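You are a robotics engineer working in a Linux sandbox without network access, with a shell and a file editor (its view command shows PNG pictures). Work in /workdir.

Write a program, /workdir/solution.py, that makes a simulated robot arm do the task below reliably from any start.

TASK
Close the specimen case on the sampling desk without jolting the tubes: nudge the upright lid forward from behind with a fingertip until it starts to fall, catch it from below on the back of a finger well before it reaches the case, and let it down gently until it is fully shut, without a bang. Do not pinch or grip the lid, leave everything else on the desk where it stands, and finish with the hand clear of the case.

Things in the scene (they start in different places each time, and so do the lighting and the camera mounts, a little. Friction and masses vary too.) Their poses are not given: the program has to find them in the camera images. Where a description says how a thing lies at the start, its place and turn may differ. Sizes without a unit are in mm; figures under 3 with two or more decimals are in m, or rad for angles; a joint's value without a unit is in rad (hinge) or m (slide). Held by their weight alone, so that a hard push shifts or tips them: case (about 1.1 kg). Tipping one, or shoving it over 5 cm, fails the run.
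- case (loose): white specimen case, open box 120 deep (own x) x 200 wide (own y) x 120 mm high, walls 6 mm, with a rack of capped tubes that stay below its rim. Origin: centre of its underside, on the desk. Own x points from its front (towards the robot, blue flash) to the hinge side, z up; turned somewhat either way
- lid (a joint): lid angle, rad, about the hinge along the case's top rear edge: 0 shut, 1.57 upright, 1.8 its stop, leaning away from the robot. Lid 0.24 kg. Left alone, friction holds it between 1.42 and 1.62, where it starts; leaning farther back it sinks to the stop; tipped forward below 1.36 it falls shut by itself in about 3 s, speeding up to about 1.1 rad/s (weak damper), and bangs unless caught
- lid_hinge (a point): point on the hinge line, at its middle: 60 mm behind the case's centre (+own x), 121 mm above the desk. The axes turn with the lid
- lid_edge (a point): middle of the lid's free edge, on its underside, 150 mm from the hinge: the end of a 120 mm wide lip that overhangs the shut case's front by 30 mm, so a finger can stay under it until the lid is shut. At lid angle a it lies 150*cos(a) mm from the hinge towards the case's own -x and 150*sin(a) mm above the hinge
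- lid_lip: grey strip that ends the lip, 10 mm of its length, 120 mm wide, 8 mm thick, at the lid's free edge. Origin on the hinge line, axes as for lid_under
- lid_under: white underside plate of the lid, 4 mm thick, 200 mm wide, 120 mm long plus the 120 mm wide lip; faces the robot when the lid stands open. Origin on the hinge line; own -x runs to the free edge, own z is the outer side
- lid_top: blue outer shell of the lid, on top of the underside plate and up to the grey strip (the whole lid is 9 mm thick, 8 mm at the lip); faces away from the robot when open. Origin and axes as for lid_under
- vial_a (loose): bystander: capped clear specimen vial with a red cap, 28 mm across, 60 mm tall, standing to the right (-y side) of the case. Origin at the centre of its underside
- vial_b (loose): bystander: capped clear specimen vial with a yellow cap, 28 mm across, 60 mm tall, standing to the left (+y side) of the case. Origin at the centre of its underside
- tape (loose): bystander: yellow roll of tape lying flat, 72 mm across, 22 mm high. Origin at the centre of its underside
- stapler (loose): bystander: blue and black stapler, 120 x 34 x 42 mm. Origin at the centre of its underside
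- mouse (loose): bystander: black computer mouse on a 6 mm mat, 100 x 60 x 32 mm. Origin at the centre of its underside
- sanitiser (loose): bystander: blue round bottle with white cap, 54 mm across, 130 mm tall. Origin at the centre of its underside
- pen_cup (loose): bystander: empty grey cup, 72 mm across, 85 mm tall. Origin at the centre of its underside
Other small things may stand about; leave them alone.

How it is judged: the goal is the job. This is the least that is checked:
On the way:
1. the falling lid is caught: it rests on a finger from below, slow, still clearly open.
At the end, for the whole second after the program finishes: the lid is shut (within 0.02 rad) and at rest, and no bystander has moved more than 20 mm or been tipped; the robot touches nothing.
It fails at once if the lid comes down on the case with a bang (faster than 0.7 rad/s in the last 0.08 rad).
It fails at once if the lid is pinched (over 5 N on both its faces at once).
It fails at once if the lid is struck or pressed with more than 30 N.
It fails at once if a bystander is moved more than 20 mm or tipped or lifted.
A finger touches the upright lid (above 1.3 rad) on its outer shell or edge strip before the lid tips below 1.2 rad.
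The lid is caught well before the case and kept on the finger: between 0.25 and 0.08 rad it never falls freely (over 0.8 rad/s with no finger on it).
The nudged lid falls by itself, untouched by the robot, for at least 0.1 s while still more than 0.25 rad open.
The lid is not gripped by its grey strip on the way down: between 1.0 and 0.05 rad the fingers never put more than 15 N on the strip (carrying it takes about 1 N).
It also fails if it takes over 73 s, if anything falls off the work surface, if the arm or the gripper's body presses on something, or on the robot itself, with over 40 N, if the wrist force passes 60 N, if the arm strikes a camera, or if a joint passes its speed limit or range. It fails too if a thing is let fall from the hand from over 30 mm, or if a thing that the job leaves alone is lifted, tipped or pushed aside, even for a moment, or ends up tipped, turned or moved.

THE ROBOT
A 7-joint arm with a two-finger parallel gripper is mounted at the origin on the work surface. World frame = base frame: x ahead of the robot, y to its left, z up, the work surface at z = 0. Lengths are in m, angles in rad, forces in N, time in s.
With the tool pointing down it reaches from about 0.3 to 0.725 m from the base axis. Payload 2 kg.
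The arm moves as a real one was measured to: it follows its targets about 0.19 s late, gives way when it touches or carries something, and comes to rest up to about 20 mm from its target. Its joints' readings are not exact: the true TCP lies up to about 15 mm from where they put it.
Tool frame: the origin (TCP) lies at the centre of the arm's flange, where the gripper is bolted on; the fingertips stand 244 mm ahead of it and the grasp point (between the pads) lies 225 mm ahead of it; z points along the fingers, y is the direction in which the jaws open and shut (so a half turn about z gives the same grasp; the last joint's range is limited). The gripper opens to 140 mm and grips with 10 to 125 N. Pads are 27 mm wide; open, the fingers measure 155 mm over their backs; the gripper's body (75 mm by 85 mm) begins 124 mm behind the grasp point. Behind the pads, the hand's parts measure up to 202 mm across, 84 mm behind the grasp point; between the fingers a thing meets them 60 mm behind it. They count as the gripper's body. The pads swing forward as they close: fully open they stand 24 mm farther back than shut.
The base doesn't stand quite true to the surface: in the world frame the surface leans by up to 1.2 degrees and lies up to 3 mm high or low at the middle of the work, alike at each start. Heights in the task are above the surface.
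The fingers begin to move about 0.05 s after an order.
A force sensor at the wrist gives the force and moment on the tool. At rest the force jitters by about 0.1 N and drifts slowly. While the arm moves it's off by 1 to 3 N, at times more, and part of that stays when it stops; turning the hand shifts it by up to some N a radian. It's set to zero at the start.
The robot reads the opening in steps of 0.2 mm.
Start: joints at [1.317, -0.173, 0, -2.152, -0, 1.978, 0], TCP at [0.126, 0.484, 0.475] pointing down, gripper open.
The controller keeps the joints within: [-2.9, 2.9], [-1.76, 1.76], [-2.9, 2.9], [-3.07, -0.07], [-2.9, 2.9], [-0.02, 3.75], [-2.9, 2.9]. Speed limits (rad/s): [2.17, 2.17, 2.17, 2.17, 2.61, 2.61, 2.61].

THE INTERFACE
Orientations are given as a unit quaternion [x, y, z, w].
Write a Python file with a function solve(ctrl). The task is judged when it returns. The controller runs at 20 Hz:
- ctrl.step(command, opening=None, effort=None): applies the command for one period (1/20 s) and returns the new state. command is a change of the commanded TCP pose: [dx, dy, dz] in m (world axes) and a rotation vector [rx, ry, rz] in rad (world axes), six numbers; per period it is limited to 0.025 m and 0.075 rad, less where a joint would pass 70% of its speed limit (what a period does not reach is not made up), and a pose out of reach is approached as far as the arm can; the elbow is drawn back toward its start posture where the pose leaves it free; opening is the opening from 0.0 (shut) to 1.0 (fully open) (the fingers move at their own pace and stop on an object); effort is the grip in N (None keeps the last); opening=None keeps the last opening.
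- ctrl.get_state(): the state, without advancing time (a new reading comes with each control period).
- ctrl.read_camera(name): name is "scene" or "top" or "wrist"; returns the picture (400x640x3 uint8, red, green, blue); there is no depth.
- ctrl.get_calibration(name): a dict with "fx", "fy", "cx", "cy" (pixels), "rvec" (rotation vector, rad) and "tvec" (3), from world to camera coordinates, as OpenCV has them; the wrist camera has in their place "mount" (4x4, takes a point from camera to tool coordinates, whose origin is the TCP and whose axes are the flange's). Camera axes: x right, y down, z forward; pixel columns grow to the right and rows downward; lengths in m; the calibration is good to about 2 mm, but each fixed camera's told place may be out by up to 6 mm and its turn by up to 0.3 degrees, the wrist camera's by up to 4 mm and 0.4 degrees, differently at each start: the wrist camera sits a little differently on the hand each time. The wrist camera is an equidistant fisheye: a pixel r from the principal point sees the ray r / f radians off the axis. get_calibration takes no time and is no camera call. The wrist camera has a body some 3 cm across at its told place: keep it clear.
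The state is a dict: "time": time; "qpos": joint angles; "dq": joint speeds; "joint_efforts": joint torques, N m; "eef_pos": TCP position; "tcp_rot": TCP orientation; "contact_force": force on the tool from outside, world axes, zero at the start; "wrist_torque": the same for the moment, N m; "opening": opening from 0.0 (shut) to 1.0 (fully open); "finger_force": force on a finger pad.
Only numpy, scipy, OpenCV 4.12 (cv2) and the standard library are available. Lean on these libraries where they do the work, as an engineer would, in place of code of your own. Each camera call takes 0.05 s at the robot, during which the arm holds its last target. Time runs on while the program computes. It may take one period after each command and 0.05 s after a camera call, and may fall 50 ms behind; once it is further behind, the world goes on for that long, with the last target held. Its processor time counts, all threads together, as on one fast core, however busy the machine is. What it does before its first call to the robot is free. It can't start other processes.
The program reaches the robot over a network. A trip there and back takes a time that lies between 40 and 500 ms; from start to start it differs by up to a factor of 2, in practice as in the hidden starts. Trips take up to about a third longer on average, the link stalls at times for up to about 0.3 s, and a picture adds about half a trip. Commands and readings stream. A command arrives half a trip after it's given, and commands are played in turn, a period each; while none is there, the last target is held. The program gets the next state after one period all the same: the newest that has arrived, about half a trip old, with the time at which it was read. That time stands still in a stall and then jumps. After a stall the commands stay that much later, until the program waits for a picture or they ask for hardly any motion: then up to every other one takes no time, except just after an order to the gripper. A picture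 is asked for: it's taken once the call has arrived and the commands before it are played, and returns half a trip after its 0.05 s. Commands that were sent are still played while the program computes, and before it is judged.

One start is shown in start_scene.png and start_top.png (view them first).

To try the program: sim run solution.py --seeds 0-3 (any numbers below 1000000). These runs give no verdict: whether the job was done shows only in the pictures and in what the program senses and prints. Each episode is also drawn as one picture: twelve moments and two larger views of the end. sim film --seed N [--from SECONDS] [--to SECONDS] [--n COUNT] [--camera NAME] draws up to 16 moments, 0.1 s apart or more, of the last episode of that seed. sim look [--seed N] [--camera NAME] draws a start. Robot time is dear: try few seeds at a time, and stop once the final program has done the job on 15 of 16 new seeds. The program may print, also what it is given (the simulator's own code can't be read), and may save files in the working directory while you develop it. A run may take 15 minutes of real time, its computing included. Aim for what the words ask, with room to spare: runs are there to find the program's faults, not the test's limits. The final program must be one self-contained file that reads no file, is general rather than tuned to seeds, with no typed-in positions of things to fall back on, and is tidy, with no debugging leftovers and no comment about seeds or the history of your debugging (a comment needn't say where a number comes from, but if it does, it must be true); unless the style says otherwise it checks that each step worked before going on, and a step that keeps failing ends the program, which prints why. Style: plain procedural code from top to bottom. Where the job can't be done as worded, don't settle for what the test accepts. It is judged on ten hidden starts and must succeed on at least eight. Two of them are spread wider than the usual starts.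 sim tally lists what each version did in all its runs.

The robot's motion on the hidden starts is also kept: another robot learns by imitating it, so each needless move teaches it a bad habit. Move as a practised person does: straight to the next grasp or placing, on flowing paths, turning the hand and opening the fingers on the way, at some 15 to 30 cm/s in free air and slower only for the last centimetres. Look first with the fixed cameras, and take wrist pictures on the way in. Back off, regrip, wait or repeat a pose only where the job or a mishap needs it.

View /workdir/start_scene.png

View /workdir/start_top.png

```bash
cd /workdir; ls -la; sim --help; sim run --help; sim look --help; sim film --help; nproc; python3 -V
```

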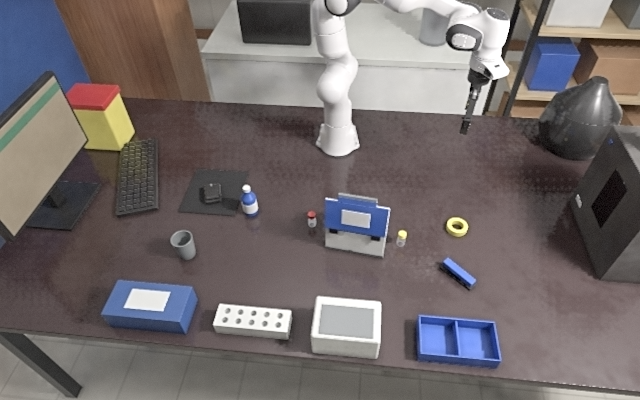

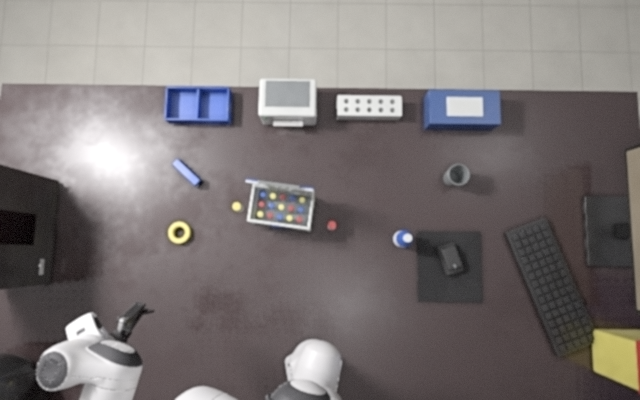

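```text
total 644
drwxr-xr-x  3 agent agent   4096 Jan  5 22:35 .
drwxr-xr-x 23 root  root    4096 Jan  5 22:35 ..
drwxr-xr-x  2 agent agent   4096 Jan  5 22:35 pics
-rw-r--r--  1 agent agent 341482 Jan  1  1970 start_scene.png
-rw-r--r--  1 agent agent 300283 Jan  1  1970 start_top.png
usage: sim [-h] {run,look,film,tally} ...

positional arguments:
  {run,look,film,tally}

options:
  -h, --help            show this help message and exit
usage: sim run [-h] [--seeds SEEDS] [--film] program

positional arguments:
  program

options:
  -h, --help     show this help message and exit
  --seeds SEEDS
  --film
usage: sim look [-h] [--seed SEED] [--camera CAMERA]

options:
  -h, --help       show this help message and exit
  --seed SEED
  --camera CAMERA
usage: sim film [-h] [--seed SEED] [--from START] [--to STOP] [--n N]
                [--camera CAMERA]

options:
  -h, --help       show this help message and exit
  --seed SEED
  --from START
  --to STOP
  --n N
  --camera CAMERA
4
Python 3.13.15
```

```bash
cd /workdir; mkdir -p d; cat > probe.py <<'E'
import numpy as np, cv2, pickle, time, os
def solve(ctrl):
    s=ctrl.get_state(); print(s)
    D={'s':s}
    for n in ('scene','top','wrist'):
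        D[n]=ctrl.read_camera(n); D['c'+n]=ctrl.get_calibration(n); print(n,D['c'+n],ctrl.get_state()['time'])
    pickle.dump(D,open('d/p_%d.pkl'%int(abs(D['ctop']['tvec'][0])*1e7),'wb'))
E
sim run probe.py --seeds 0-1; ls d pics; sim look --seed 2; sim tally
```

```text
seed 0: ran (1.99 s)
  peaks (forces smoothed over 0.04 s; joint_speed as a share of its limit): {'wrist_N': 0.05, 'joint_speed': 0.0}
  printed:
    {'time': 0.0, 'qpos': array([ 1.31699233e+00, -1.70593513e-01,  1.47835897e-05, -2.15259678e+00,
           -1.73703097e-07,  1.97839134e+00,  1.44766494e-05]), 'dq': array([-0.00372901, -0.00111632, -0.0031901 ,  0.00034288,  0.00151983,
            0.00620318,  0.00044099]), 'joint_efforts': array([ -0.11862631, -26.46253446,  -0.29913971,  24.15106962,
             0.64140271,   2.61299977,  -0.0273695 ]), 'eef_pos': array([0.12559558, 0.48421155, 0.47326745]), 'tcp_rot': array([ 0.79091203,  0.6119272 , -0.00142752,  0.00110619]), 'contact_force': array([0., 0., 0.]), 'wrist_torque': array([-0.00152784, -0.00098826, -0.00229811]), 'finger_force': 0.0, 'opening': 0.9999428571428571}
    scene {'fx': 435.61657088377183, 'fy': 435.61657088377183, 'cx': 321.04374345885884, 'cy': 201.25707776276926, 'rvec': array([ 1.68186863,  1.88938654, -0.73380157]), 'tvec': array([ 0.06948584, -0.23705885,  1.92841836])} 0.175
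    top {'fx': 430.28041529903095, 'fy': 430.28041529903095, 'cx': 319.288362991944, 'cy': 203.21621511479557, 'rvec': array([ 2.17847679, -2.15539782,  0.0963052 ]), 'tvec': array([-0.02019553,  0.51251679,  1.44087628])} 0.4
    wrist {'fx': 309.70691628693146, 'fy': 309.70691628693146, 'cx': 316.04845282158976, 'cy': 193.93127678797347, 'mount': array([[-7.03252433e-04,  9.77775281e-01,  2.09654491e-01,
            -6.96597482e-02],
           [-9.99999430e-01, -5.19269700e-04, -9.32596076e-04,
             1.90343510e-02],
           [-8.03002165e-04, -2.09655027e-01,  9.77775089e-01,
             2.04876089e-02],
           [ 0.00000000e+00,  0.00000000e+00,  0.00000000e+00,
             1.00000000e+00]])} 0.6333
seed 1: ran (2.12 s)
  peaks (forces smoothed over 0.04 s; joint_speed as a share of its limit): {'wrist_N': 0.05, 'joint_speed': 0.0}
  printed:
    {'time': 0.0, 'qpos': array([ 1.31700163e+00, -1.70584991e-01,  1.81508465e-06, -2.15260603e+00,
            2.45319535e-06,  1.97841594e+00, -3.90381962e-06]), 'dq': array([-0.00320178,  0.00022265,  0.00368859,  0.00346193,  0.0019724 ,
            0.00346646,  0.00147392]), 'joint_efforts': array([ -0.11571324, -26.44085851,  -0.28871929,  24.17687242,
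             0.66071138,   2.62132485,  -0.02770889]), 'eef_pos': array([0.12559793, 0.48421313, 0.47326097]), 'tcp_rot': array([ 0.79090779,  0.61193269, -0.00142625,  0.00110227]), 'contact_force': array([0., 0., 0.]), 'wrist_torque': array([ 0.0022678 , -0.00518863,  0.00153511]), 'finger_force': 0.0, 'opening': 0.9999428571428571}
    scene {'fx': 435.61657088377183, 'fy': 435.61657088377183, 'cx': 321.04374345885884, 'cy': 201.25707776276926, 'rvec': array([ 1.7047014 ,  1.91391099, -0.73535798]), 'tvec': array([ 0.08302055, -0.27590684,  1.91176871])} 0.2
    top {'fx': 430.28041529903095, 'fy': 430.28041529903095, 'cx': 319.288362991944, 'cy': 203.21621511479557, 'rvec': array([ 2.19190783, -2.15925384,  0.12410106]), 'tvec': array([-0.03319277,  0.51459153,  1.42095726])} 0.4667
    wrist {'fx': 309.70691628693146, 'fy': 309.70691628693146, 'cx': 316.04845282158976, 'cy': 193.93127678797347, 'mount': array([[-7.03252433e-04,  9.77775281e-01,  2.09654491e-01,
            -6.96600709e-02],
           [-9.99999430e-01, -5.19269700e-04, -9.32596076e-04,
             1.90361815e-02],
           [-8.03002165e-04, -2.09655027e-01,  9.77775089e-01,
             2.04910179e-02],
           [ 0.00000000e+00,  0.00000000e+00,  0.00000000e+00,
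             1.00000000e+00]])} 0.7417
2 run
d:
p_201955.pkl
p_331927.pkl

pics:
picture: /workdir/pics/look_1.png
version 1, probe.py: 2 runs, on seeds 0-1; peak wrist force 0 N, highest fall 0 mm, largest shift of a thing to be left alone 0 mm
The program as it stands hasn't run.
```

```bash
cd /workdir; for s in 3 4 5 6 7 8; do sim look --seed $s --camera top; done; cat > v.py <<'E'
import pickle,glob,cv2,numpy as np
rows=[]
for f in sorted(glob.glob('d/p_*')):
    D=pickle.load(open(f,'rb'))
    for n in('scene','top'):
        c=D['c'+n];R=cv2.Rodrigues(c['rvec'])[0];print(n,-R.T@c['tvec'])
    rows.append(np.hstack([cv2.resize(D['scene'][160:285,240:440],(640,400),interpolation=cv2.INTER_CUBIC),cv2.resize(D['top'][140:265,200:400],(640,400),interpolation=cv2.INTER_CUBIC),D['wrist']]))
cv2.imwrite('o.png',np.vstack(rows)[...,::-1])
ims=[cv2.imread('pics/look_%d.png'%i) for i in range(2,8)];print(ims[0].shape)
cv2.imwrite('o2.png',np.vstack([np.hstack(ims[:3]),np.hstack(ims[3:])]))
E
python3 v.py
```

View /workdir/o.png

View /workdir/o2.png

View /workdir/pics/look_1.png

```text
picture: /workdir/pics/look_2.png
picture: /workdir/pics/look_3.png
picture: /workdir/pics/look_4.png
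picture: /workdir/pics/look_5.png
picture: /workdir/pics/look_6.png
picture: /workdir/pics/look_7.png
scene [1.49453602 0.07581603 1.24114325]
top [ 0.36961352 -0.02867851  1.48383596]
scene [1.47868803 0.09655964 1.24178683]
top [ 0.36893392 -0.00785387  1.46589625]
(400, 640, 3)
```

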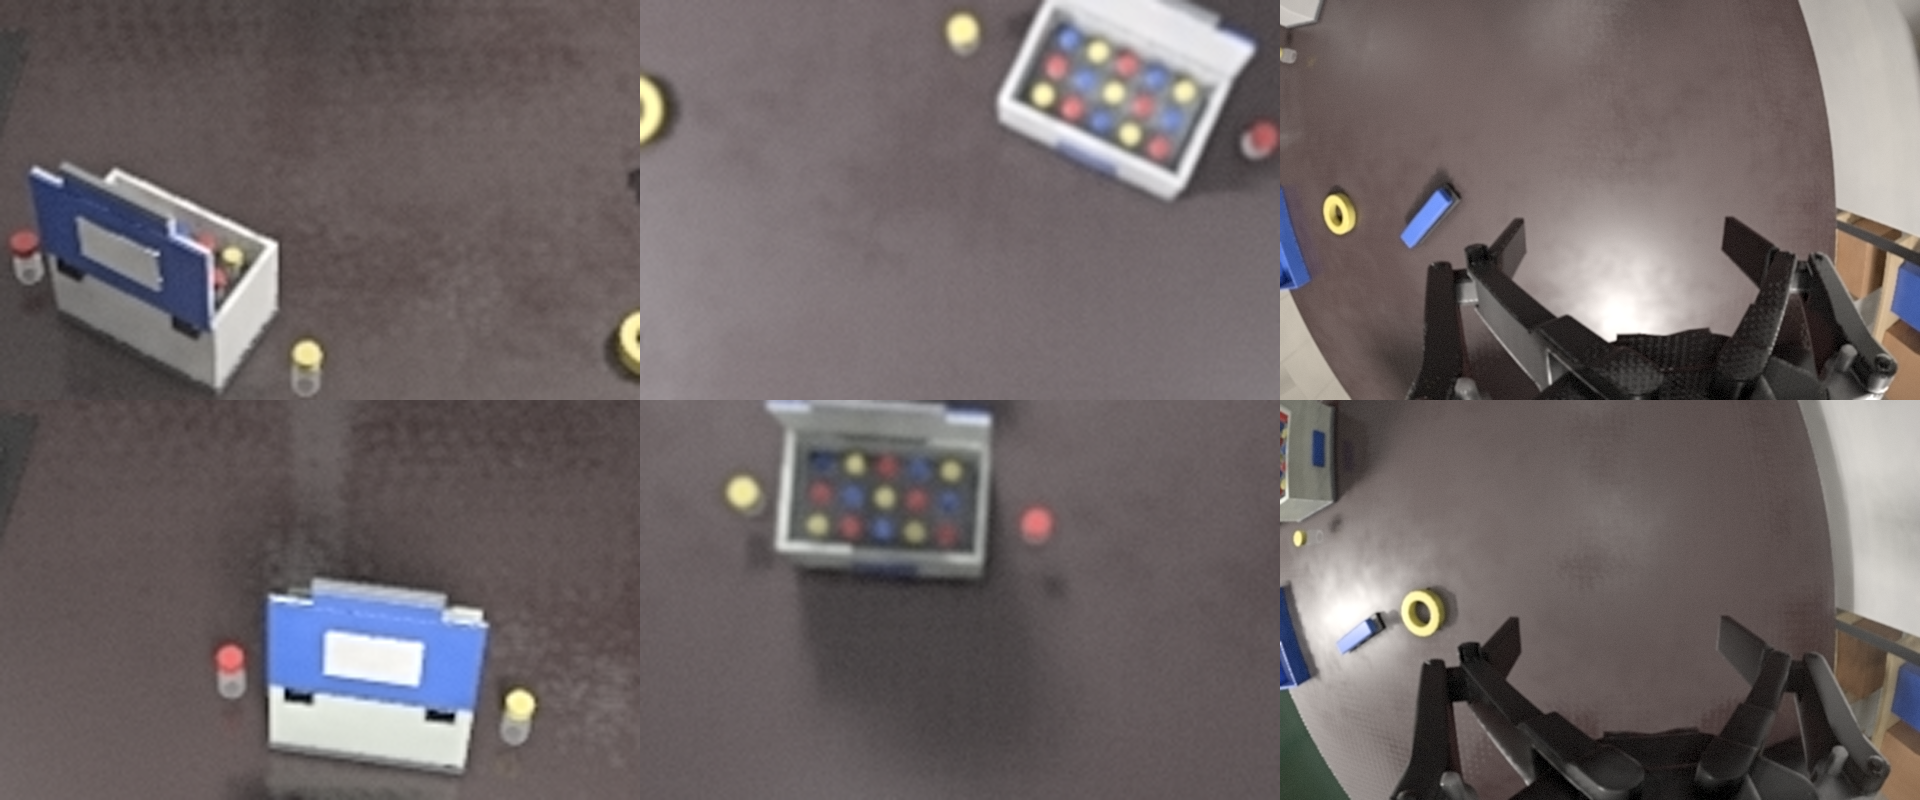

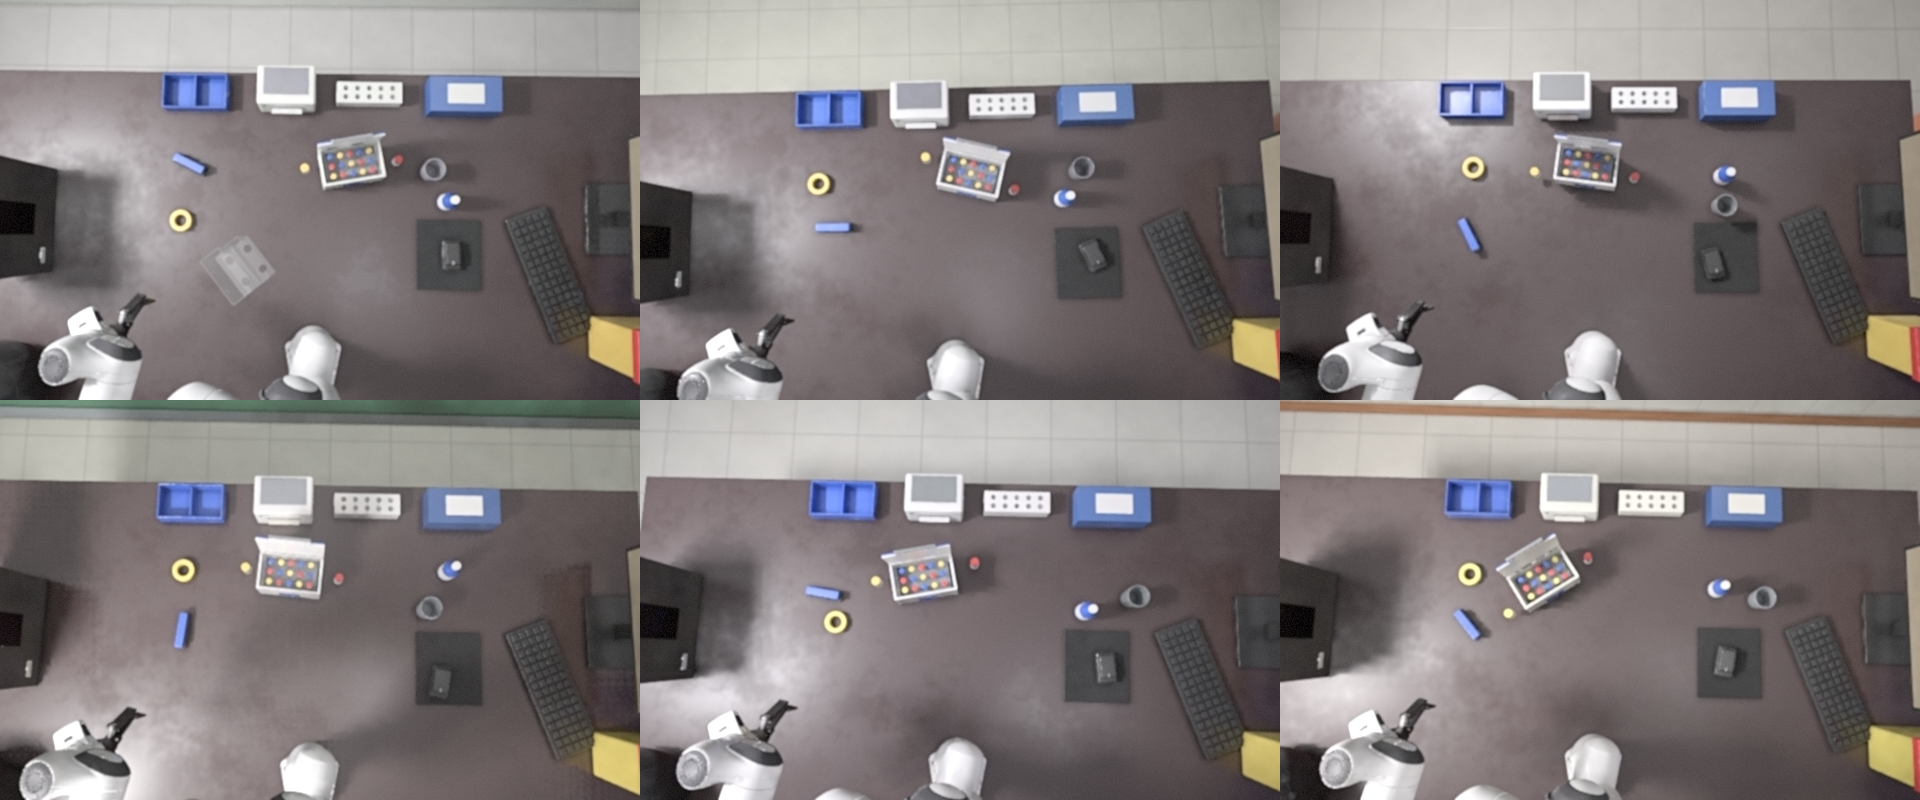

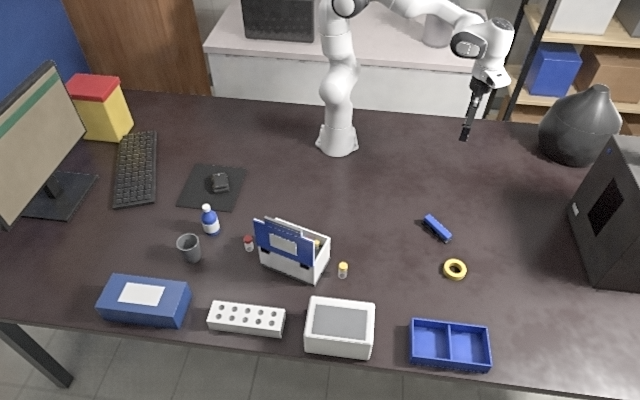

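```bash
cd /workdir; cat > kin.py <<'E'
import numpy as np
from scipy.spatial.transform import Rotation as Ro, Slerp
A=[0,0,0,.0825,-.0825,0,.088];Dd=[.333,0,.316,0,.384,0,.107];AL=np.array([0,-1,1,1,-1,1,1])*np.pi/2
q0=np.array([1.317,-.173,0,-2.152,0,1.978,0])
lo=np.array([-2.9,-1.76,-2.9,-3.07,-2.9,-.02,-2.9]);hi=np.array([2.9,1.76,2.9,-.07,2.9,3.75,2.9])
def fk(q):
    T=np.eye(4);Ts=[]
    for a,d,al,t in zip(A,Dd,AL,q):
        c,s,ca,sa=np.cos(t),np.sin(t),np.cos(al),np.sin(al)
        T=T@np.array([[c,-s,0,a],[s*ca,c*ca,-sa,-d*sa],[s*sa,c*sa,ca,d*ca],[0,0,0,1]]);Ts.append(T)
    J=np.array([np.r_[np.cross(t[:3,2],T[:3,3]-t[:3,3]),t[:3,2]] for t in Ts]).T
    return T,J,Ts
def go(q,tip,R,n=40):
    T=fk(q)[0];t0=T[:3,3]+.244*T[:3,2];S=Slerp([0,1],Ro.from_matrix([T[:3,:3],R]));m=9
    for s in np.linspace(0,1,n):
        Rs=S(s).as_matrix();p=t0+(tip-t0)*s-.244*Rs[:,2]
        for i in range(3):
            T,J,_=fk(q);e=np.r_[p-T[:3,3],Ro.from_matrix(Rs@T[:3,:3].T).as_rotvec()]
            P=J.T@np.linalg.inv(J@J.T+1e-4*np.eye(6));q=np.clip(q+P@e+.05*(np.eye(7)-P@J)@(q0-q),lo,hi)
    return q,np.linalg.norm(e[:3])
def hand(phi,p,roll):
    d=np.array([np.cos(p)*np.cos(phi),-np.cos(p)*np.sin(phi),-np.sin(p)]);x=np.array([np.sin(phi),np.cos(phi),0])
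    return Ro.from_rotvec([0,roll,0]).as_matrix()@np.c_[x,np.cross(d,x),d]
if __name__=='__main__':
  np.set_printoptions(precision=2,suppress=True,linewidth=200)
  print(fk(q0)[0])
  for phi,p in((0,50),(75,30),(80,35)):
    print(phi,p)
    for x,y,ry in[(.48,0,.5),(.48,0,-.5),(.5,-.18,.5),(.5,.18,.5),(.58,0,0),(.67,.2,-.5),(.67,-.2,-.5),(.67,-.2,.5)]:
        C=Ro.from_rotvec([0,0,np.arctan2(y,x)+ry]).as_matrix();o=np.array([x,y,0])
        q,e=go(q0,o+C@[.08,.04,.26],C@hand(*np.radians([phi,p]),.3*(phi>0)))
        q2,e2=go(q,o+C@[-.085,.04,.095],C@hand(*np.radians([phi,p]),0))
        print(x,y,ry,q,round(e,3),q2,round(e2,3))
E
python3 kin.py
```

```text
[[ 0.25  0.97 -0.    0.13]
 [ 0.97 -0.25 -0.    0.48]
 [-0.    0.   -1.    0.47]
 [ 0.    0.    0.    1.  ]]
0 50
0.48 0 0.5 [ 0.92 -0.89 -0.98 -2.71 -0.83  2.67 -1.5 ] 0.0 [ 0.33 -0.99 -1.43 -3.07 -1.18  2.84 -1.92] 0.057
0.48 0 -0.5 [ 0.63 -0.45 -0.45 -2.54 -1.06  2.44 -0.17] 0.0 [ 0.75 -0.43 -0.31 -2.92 -1.4   2.46  0.54] 0.0
0.5 -0.18 0.5 [ 0.79 -0.83 -1.14 -2.55 -0.89  2.67 -1.46] 0.0 [ 0.34 -0.76 -1.48 -3.   -1.23  3.06 -1.69] 0.0
0.5 0.18 0.5 [ 1.36 -0.68 -1.03 -2.59 -0.61  2.78 -1.66] 0.0 [ 1.01 -0.72 -1.45 -3.02 -1.13  3.1  -1.77] 0.0
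0.58 0 0 [ 0.82 -0.25 -0.79 -2.42 -0.7   2.89 -0.96] 0.0 [ 1.   -0.51 -1.15 -2.81 -2.09  2.81  0.17] 0.0
0.67 0.2 -0.5 [ 0.81  0.26 -0.46 -1.87 -0.55  2.62 -0.55] 0.0 [ 0.99  0.18 -0.48 -2.31 -1.26  2.75  0.31] 0.0
0.67 -0.2 -0.5 [ 0.46  0.3  -0.71 -1.88 -0.42  2.66 -0.64] 0.0 [ 0.73  0.23 -0.82 -2.32 -1.17  2.82  0.26] 0.0
0.67 -0.2 0.5 [ 1.52 -0.7  -1.67 -2.02 -0.73  2.67 -1.62] 0.0 [ 1.14 -0.86 -1.81 -2.47 -1.38  2.94 -1.38] 0.0
75 30
0.48 0 0.5 [ 0.93 -0.09 -0.25 -2.29 -1.06  1.82  0.26] 0.0 [ 0.92 -0.23 -0.19 -2.96 -1.39  2.02  1.12] 0.0
0.48 0 -0.5 [ 0.73  0.82 -0.57 -1.07 -0.4   1.18  0.22] 0.0 [ 1.13  0.63 -0.54 -1.83 -0.36  1.57  0.94] 0.0
0.5 -0.18 0.5 [ 0.74  0.04 -0.48 -2.16 -1.06  1.89  0.2 ] 0.0 [ 0.74 -0.13 -0.47 -2.84 -1.5   2.05  1.09] 0.0
0.5 0.18 0.5 [ 1.12  0.03 -0.17 -2.16 -1.07  1.88  0.2 ] 0.0 [ 1.09 -0.12 -0.13 -2.84 -1.48  2.09  1.09] 0.0
0.58 0 0 [ 0.86  0.67 -0.54 -1.33 -0.61  1.57  0.06] 0.0 [ 1.16  0.4  -0.54 -2.2  -0.82  1.93  0.9 ] 0.0
0.67 0.2 -0.5 [ 2.9  -0.44 -2.9  -0.91 -2.9   3.75  2.9 ] 0.559 [ 2.9  -0.31 -2.9  -1.48 -2.9   3.62  2.9 ] 0.528
0.67 -0.2 -0.5 [ 2.9  -1.76 -2.9  -2.99  0.5   3.75 -2.9 ] 0.944 [ 2.55 -0.66 -2.35 -2.72 -1.66  0.08 -2.9 ] 0.292
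0.67 -0.2 0.5 [ 0.67  0.52 -0.63 -1.63 -0.81  2.09 -0.09] 0.0 [ 0.77  0.28 -0.7  -2.4  -1.51  2.36  0.95] 0.0
80 35
0.48 0 0.5 [ 0.94 -0.01 -0.29 -2.17 -0.94  1.77  0.22] 0.0 [ 0.88 -0.26 -0.21 -2.91 -1.29  2.06  1.02] 0.0
0.48 0 -0.5 [ 0.62  0.92 -0.56 -0.83 -0.31  1.05  0.22] 0.0 [ 1.08  0.59 -0.55 -1.83 -0.3   1.59  0.95] 0.0
0.5 -0.18 0.5 [ 0.75  0.12 -0.52 -2.04 -0.92  1.84  0.14] 0.0 [ 0.71 -0.15 -0.49 -2.79 -1.38  2.09  0.99] 0.0
0.5 0.18 0.5 [ 1.14  0.11 -0.21 -2.03 -0.95  1.81  0.16] 0.0 [ 1.06 -0.14 -0.15 -2.79 -1.35  2.13  0.99] 0.0
0.58 0 0 [ 0.78  0.79 -0.54 -1.1  -0.49  1.44  0.02] 0.0 [ 1.12  0.39 -0.55 -2.15 -0.72  1.93  0.85] 0.0
0.67 0.2 -0.5 [-1.46  1.76 -2.51 -3.07 -0.73 -0.02 -0.01] 0.962 [-2.23 -1.76 -2.9  -0.07 -0.97  0.85  0.38] 0.025
0.67 -0.2 -0.5 [ 2.9   1.76  2.9  -3.07  2.74 -0.02  2.51] 0.908 [ 2.9  -0.67  2.9  -1.53 -0.57  1.36  1.01] 0.443
0.67 -0.2 0.5 [ 0.62  0.62 -0.62 -1.44 -0.64  1.96 -0.18] 0.0 [ 0.81  0.3  -0.76 -2.34 -1.3   2.41  0.8 ] 0.0
```

```bash
cd /workdir; cat > k2.py <<'E'
from kin import *
np.set_printoptions(precision=2,suppress=True,linewidth=200)
def hand(phi,p=np.radians(24),s=np.radians(30)):
    d=np.array([np.cos(p)*np.cos(phi),-np.cos(p)*np.sin(phi),-np.sin(p)]);x=np.cross([np.sin(s),0,np.cos(s)],d);x/=np.linalg.norm(x)
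    return np.c_[x,np.cross(d,x),d]
for r in(.48,.53,.58,.64,.70):
  for ry in(-.55,0,.55):
    az=-.2;C=Ro.from_rotvec([0,0,az+ry]).as_matrix();o=r*np.array([np.cos(az),np.sin(az),0])
    end=o+C@[-.09,.035,.095]
    for phi in np.radians(np.arange(30,86,2)):
        if np.linalg.norm(end-.39*C@hand(phi)[:,2]-[0,0,.333])>.40:break
    H=hand(phi);N=Ro.from_rotvec([0,.38,0]).as_matrix()@H
    q,e=go(q0,o+C@[.105,.02,.29],C@N)
    q2,e2=go(q,end,C@H);q3,e3=go(q2,end-.05*C@H[:,2],C@H,10)
    print(r,ry,round(np.degrees(phi)),q,round(e,3),q2,round(e2,3),q3[3].round(2),[t[2,3].round(2) for t in fk(q2)[2][3:]])
E
python3 k2.py
```

```text
0.48 -0.55 30 [ 0.69 -0.05 -0.52 -2.09 -0.91  1.87 -0.13] 0.0 [ 1.08  0.27 -0.39 -2.44 -0.98  1.86  0.85] 0.0 -2.38 [np.float64(0.62), np.float64(0.31), np.float64(0.31), np.float64(0.19)]
0.48 0 58 [ 0.8   0.09 -0.49 -2.01 -0.95  1.77 -0.33] 0.0 [ 1.03  0.11 -0.33 -2.65 -1.09  1.87  0.74] 0.0 -2.61 [np.float64(0.64), np.float64(0.31), np.float64(0.31), np.float64(0.19)]
0.48 0.55 84 [ 0.9   0.1  -0.41 -2.11 -1.08  1.68 -0.33] 0.0 [ 0.93 -0.04 -0.33 -2.86 -1.3   1.91  0.69] 0.0 -2.84 [np.float64(0.65), np.float64(0.31), np.float64(0.31), np.float64(0.19)]
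0.53 -0.55 30 [ 0.69  0.11 -0.59 -1.93 -0.84  1.93 -0.21] 0.0 [ 1.06  0.35 -0.47 -2.35 -1.    1.92  0.78] 0.0 -2.3 [np.float64(0.61), np.float64(0.31), np.float64(0.31), np.float64(0.19)]
0.53 0 54 [ 0.77  0.16 -0.54 -1.93 -0.94  1.89 -0.4 ] 0.0 [ 0.99  0.14 -0.4  -2.62 -1.22  1.94  0.73] 0.0 -2.6 [np.float64(0.63), np.float64(0.31), np.float64(0.31), np.float64(0.19)]
0.53 0.55 84 [ 0.88  0.22 -0.48 -1.98 -1.06  1.75 -0.39] 0.0 [ 0.91  0.04 -0.43 -2.76 -1.39  1.97  0.64] 0.0 -2.76 [np.float64(0.65), np.float64(0.31), np.float64(0.31), np.float64(0.19)]
0.58 -0.55 30 [ 0.66  0.28 -0.63 -1.76 -0.73  1.97 -0.3 ] 0.0 [ 1.05  0.44 -0.54 -2.24 -1.    1.98  0.7 ] 0.0 -2.2 [np.float64(0.59), np.float64(0.3), np.float64(0.3), np.float64(0.19)]
0.58 0 50 [ 0.73  0.25 -0.58 -1.85 -0.9   2.01 -0.47] 0.0 [ 0.96  0.18 -0.46 -2.57 -1.35  2.03  0.73] 0.0 -2.58 [np.float64(0.63), np.float64(0.31), np.float64(0.31), np.float64(0.19)]
0.58 0.55 84 [ 0.85  0.35 -0.53 -1.83 -1.02  1.82 -0.47] 0.0 [ 0.9   0.14 -0.51 -2.64 -1.43  2.04  0.6 ] 0.0 -2.65 [np.float64(0.64), np.float64(0.31), np.float64(0.31), np.float64(0.19)]
0.64 -0.55 30 [ 0.57  0.49 -0.63 -1.5  -0.6   1.98 -0.42] 0.0 [ 1.03  0.57 -0.62 -2.09 -0.96  2.06  0.6 ] 0.0 -2.06 [np.float64(0.56), np.float64(0.3), np.float64(0.3), np.float64(0.19)]
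0.64 0 42 [ 0.66  0.31 -0.62 -1.78 -0.84  2.21 -0.57] 0.0 [ 0.88  0.21 -0.51 -2.54 -1.59  2.15  0.78] 0.0 -2.59 [np.float64(0.63), np.float64(0.31), np.float64(0.31), np.float64(0.19)]
0.64 0.55 80 [ 0.79  0.45 -0.57 -1.7  -0.98  1.95 -0.57] 0.0 [ 0.86  0.22 -0.57 -2.55 -1.55  2.15  0.58] 0.0 -2.59 [np.float64(0.63), np.float64(0.31), np.float64(0.31), np.float64(0.19)]
0.7 -0.55 30 [ 0.43  0.72 -0.6  -1.15 -0.47  1.91 -0.54] 0.0 [ 0.98  0.71 -0.67 -1.92 -0.89  2.12  0.49] 0.0 -1.9 [np.float64(0.53), np.float64(0.29), np.float64(0.29), np.float64(0.19)]
0.7 0 34 [ 0.57  0.4  -0.63 -1.68 -0.71  2.41 -0.71] 0.0 [ 0.78  0.26 -0.55 -2.48 -1.84  2.29  0.87] 0.0 -2.57 [np.float64(0.62), np.float64(0.31), np.float64(0.31), np.float64(0.19)]
0.7 0.55 72 [ 0.71  0.49 -0.59 -1.64 -0.95  2.15 -0.67] 0.0 [ 0.77  0.27 -0.6  -2.48 -1.78  2.28  0.63] 0.0 -2.56 [np.float64(0.62), np.float64(0.31), np.float64(0.31), np.float64(0.19)]
```

```bash
cd /workdir; cat > vis.py <<'E'
import cv2
import numpy as np
from scipy.interpolate import BSpline
from scipy.ndimage import map_coordinates
from scipy.optimize import least_squares
from scipy.spatial.transform import Rotation

# Boxes are (low corner, high corner): the case's in its own frame, the lid's in the hinge frame.
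HINGE = np.array([0.060, 0.0, 0.121])
RIM_HEIGHT = 0.120
BODY = np.array([[-0.060, -0.100, 0.0], [0.060, 0.100, RIM_HEIGHT]])
MOUTH = np.array([[-0.054, -0.094, RIM_HEIGHT], [0.054, 0.094, RIM_HEIGHT]])
PANEL = np.array([[-0.120, -0.100, 0.0], [0.0, 0.100, 0.009]])
LIP = np.array([[-0.150, -0.060, 0.0], [-0.120, 0.060, 0.008]])


def turn(rotvec):
    return Rotation.from_rotvec(rotvec).as_matrix()


def frame(rot, pos):
    pose = np.eye(4)
    pose[:3, :3], pose[:3, 3] = rot, pos
    return pose


def apply(pose, points):
    return np.asarray(points) @ pose[:3, :3].T + pose[:3, 3]


def case_frame(fit):
    """A fit is [x, y, z, lean about x, lean about y, yaw, lid angle]."""
    return frame(turn([fit[3], fit[4], 0]) @ turn([0, 0, fit[5]]), fit[:3])


def lid_frame(angle):
    return frame(turn([0, angle, 0]), HINGE)


def flange_frame(state):
    return frame(Rotation.from_quat(state["tcp_rot"]).as_matrix(), state["eef_pos"])


def make_view(image, cal, state):
    if "mount" in cal:
        to_camera = np.linalg.inv(flange_frame(state) @ cal["mount"])
    else:
        to_camera = frame(turn(cal["rvec"]), cal["tvec"])
    return {"image": image, "smooth": cv2.GaussianBlur(image.astype(np.float32), (0, 0), 0.7),
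            "to_camera": to_camera, "fisheye": "mount" in cal,
            "focal": np.array([cal["fx"], cal["fy"]]), "centre": np.array([cal["cx"], cal["cy"]])}


def project(view, points):
    p = apply(view["to_camera"], points)
    if view["fisheye"]:
        off_axis = np.hypot(p[..., :1], p[..., 1:2]) + 1e-12
        scale = np.arctan2(off_axis, p[..., 2:]) / off_axis
    else:
        scale = 1 / p[..., 2:]
    return p[..., :2] * scale * view["focal"] + view["centre"]


def sample(image, pixels):
    return cv2.remap(image, pixels.astype(np.float32), None, cv2.INTER_LINEAR, borderMode=cv2.BORDER_REPLICATE)


def edge_points(*boxes):
    """Points along the edges of boxes, each paired with one a millimetre further along."""
    pairs = []
    for low, high in boxes:
        for axis in range(3):
            spans = [np.unique([low[k], high[k]]) for k in range(3)]
            spans[axis] = np.arange(low[axis] + 0.005, high[axis] - 0.004, 0.008)
            points = np.stack(np.meshgrid(*spans), -1).reshape(-1, 3)
            pairs.append(np.stack([points, points + 0.001 * np.eye(3)[axis]], 1))
    return np.concatenate(pairs)


CASE_EDGES = edge_points(BODY, MOUTH)
LID_EDGES = edge_points(PANEL, LIP)
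# The seam between panel and lip is no edge.
LID_EDGES = LID_EDGES[~(np.isclose(LID_EDGES[:, 0, 0], LIP[1, 0]) & (abs(LID_EDGES[:, 0, 1]) < LIP[1, 1]))]


def model_edges(fit):
    return apply(case_frame(fit), np.concatenate([CASE_EDGES, apply(lid_frame(fit[6]), LID_EDGES)]))


def visible(view, fit):
    """Which model edge points are in the picture and not hidden by the case or its lid."""
    points = model_edges(fit)[:, 0]
    pixels = project(view, points)
    seen = np.all((pixels > 4) & (pixels < np.array(view["image"].shape[1::-1]) - 5), axis=1)
    eye = np.linalg.inv(view["to_camera"])[:3, 3]
    case = case_frame(fit)
    lid = case @ lid_frame(fit[6])
    for pose, box in ((case, BODY), (lid, PANEL), (lid, LIP)):
        inverse = np.linalg.inv(pose)
        start = apply(inverse, points)
        hits = ((box + [[2e-4], [-2e-4]])[:, None] - start) / (apply(inverse, eye) - start)
        seen &= np.maximum(hits.min(0).max(1), 0) > hits.max(0).min(1)
    return seen


def edge_profiles(view, pairs, reach):
    """Pixels and normals of edge points, and the colour contrast within `reach` pixels across them."""
    ends = project(view, pairs)
    along = ends[:, 1] - ends[:, 0]
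    normals = along[:, ::-1] * [1, -1] / np.linalg.norm(along, axis=1, keepdims=True)
    colours = sample(view["smooth"], ends[:, :1] + np.arange(-reach - 1, reach + 2)[:, None] * normals[:, None])
    return ends[:, 0], normals, np.linalg.norm(colours[:, 2:] - colours[:, :-2], axis=2)


def edge_support(view, pairs):
    """For each edge point, how well the picture bears it out (0 to 1)."""
    contrast = edge_profiles(view, pairs, 0)[2][:, 0]
    return contrast / (contrast + 40)


def match_edges(view, fit, reach):
    """Pair visible model points with a strong picture edge near them."""
    index = np.flatnonzero(visible(view, fit))
    pixels, normals, contrast = edge_profiles(view, model_edges(fit)[index], reach + 1)
    before, here, after = contrast[:, :-2], contrast[:, 1:-1], contrast[:, 2:]
    steps = np.arange(-reach, reach + 1)
    merit = ((here > before) & (here >= after) & (here > 15)) * np.sqrt(here) * np.exp(-(steps / reach) ** 2)
    found = np.flatnonzero(merit.max(1) > 0)
    best = found, merit[found].argmax(1)
    shift = steps[best[1]] + 0.5 * (before[best] - after[best]) / (before[best] - 2 * here[best] + after[best])
    return index[found], pixels[found] + shift[:, None] * normals[found], normals[found]


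def refine(views, fit, slack, reaches):
    """Pull the model onto the pictures' edges; also return the share of its points that lie on one."""
    prior = fit.copy()

    def misfit(trial, matches):
        points = model_edges(trial)[:, 0]
        gaps = [np.sum((project(view, points[index]) - pixels) * normals, axis=1)
                for view, (index, pixels, normals) in zip(views, matches)]
        return np.concatenate(gaps + [(trial - prior) / slack])

    for reach in reaches:
        matches = [match_edges(view, fit, reach) for view in views]
        result = least_squares(misfit, fit, args=(matches,), loss="soft_l1", f_scale=0.5, x_scale=slack, max_nfev=4)
        fit = result.x
    return fit, np.sum(abs(result.fun[:-len(fit)]) < 1.2) / sum(visible(view, fit).sum() for view in views)


def lid_angle(views, fit, angles):
    """The one of `angles` at which the lid's outline agrees best with the pictures."""
    scores = []
    for angle in angles:
        trial = np.r_[fit[:6], angle]
        lid = model_edges(trial)[len(CASE_EDGES):]
        scores.append(np.mean(np.concatenate(
            [edge_support(view, lid)[visible(view, trial)[len(CASE_EDGES):]] for view in views])))
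    return angles[np.argmax(scores)]


def rough_fit(top):
    """Find the white rim round the red, yellow and blue tube caps in a plan view of the desk."""
    cell = 0.003
    x, y = np.meshgrid(np.arange(0.25, 0.90, cell), np.arange(-0.50, 0.50, cell), indexing="ij")
    plan = sample(top["smooth"], project(top, np.stack([x, y, np.full_like(x, RIM_HEIGHT)], -1)))
    red, green, blue = cv2.split(plan)
    caps = 1.0
    for tint in (red - np.maximum(green, blue), np.minimum(red, green) - blue, blue - np.maximum(red, green)):
        caps = caps * cv2.GaussianBlur(np.clip(tint - 18, 0, 15), (0, 0), 0.025 / cell)
    middle = np.unravel_index(caps.argmax(), caps.shape)
    half, play = 44, 18
    patch = cv2.getRectSubPix(plan.min(2), (2 * (half + play) + 1,) * 2, (float(middle[1]), float(middle[0])))
    u, v = cell * np.mgrid[-half:half + 1, -half:half + 1]
    candidates = []
    for yaw in np.arange(-1.0, 1.0, 0.04):
        c, s = np.cos(yaw), np.sin(yaw)
        off_rim = np.maximum(abs(c * u + s * v) - 0.057, abs(c * v - s * u) - 0.097)
        template = np.exp(-(off_rim / 0.004) ** 2) - np.exp(-((off_rim + 0.009) / 0.004) ** 2) * 0.7 \
            - np.exp(-((off_rim - 0.009) / 0.004) ** 2) * 0.3
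        _, score, _, (col, row) = cv2.minMaxLoc(cv2.matchTemplate(patch, template.astype(np.float32), cv2.TM_CCOEFF))
        candidates.append((score, x[middle] + (row - play) * cell, y[middle] + (col - play) * cell, yaw))
    _, case_x, case_y, yaw = max(candidates)
    return np.array([case_x, case_y, 0, 0, 0, yaw, np.pi / 2])


def locate(top, scene):
    slack = np.array([0.02, 0.02, 0.002, 0.004, 0.004, 0.1, 0.1])
    fit = rough_fit(top)
    fit[6] = lid_angle([top, scene], fit, np.arange(1.36, 1.82, 0.02))
    return refine([top, scene], fit, slack, (4, 3, 2))
E
cat > t1.py <<'E'
from vis import *
import pickle,glob,time
np.set_printoptions(precision=4,suppress=True,linewidth=200)
def draw(v,fit,w=60,k=5):
    p=project(v,model_edges(fit)[visible(v,fit),0]);c=((p.min(0)+p.max(0))/2).round()
    im=cv2.resize(cv2.getRectSubPix(v['image'],(2*w+1,2*w+1),tuple(c)),None,fx=k,fy=k,interpolation=cv2.INTER_CUBIC)
    for q in (p-c+w+.5)*k-.5: cv2.circle(im,tuple(q.round().astype(int)),1,(0,255,0),-1)
    return im[...,::-1]
if __name__=='__main__':
  rows=[]
  for f in sorted(glob.glob('d/p_*')):
    D=pickle.load(open(f,'rb'));V=[make_view(D[n],D['c'+n],D['s']) for n in('top','scene')]
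    t=time.process_time();fit,q=locate(*V);print(time.process_time()-t,rough_fit(V[0]),fit,q)
    rows.append(np.hstack([draw(v,fit) for v in V]))
  cv2.imwrite('o.png',np.vstack(rows))
E
OMP_NUM_THREADS=1 python3 t1.py
```

View /workdir/o.png

```text
0.129895302 [ 0.616  -0.107   0.      0.      0.     -0.44    1.5708] [ 0.6151 -0.104   0.0108  0.0182  0.0324 -0.4254  1.5436] 0.761168384879725
0.12089666599999993 [ 0.61    0.115   0.      0.      0.     -0.04    1.5708] [ 0.6114  0.1135 -0.0051  0.01    0.019  -0.0574  1.471 ] 0.6925996204933587
```

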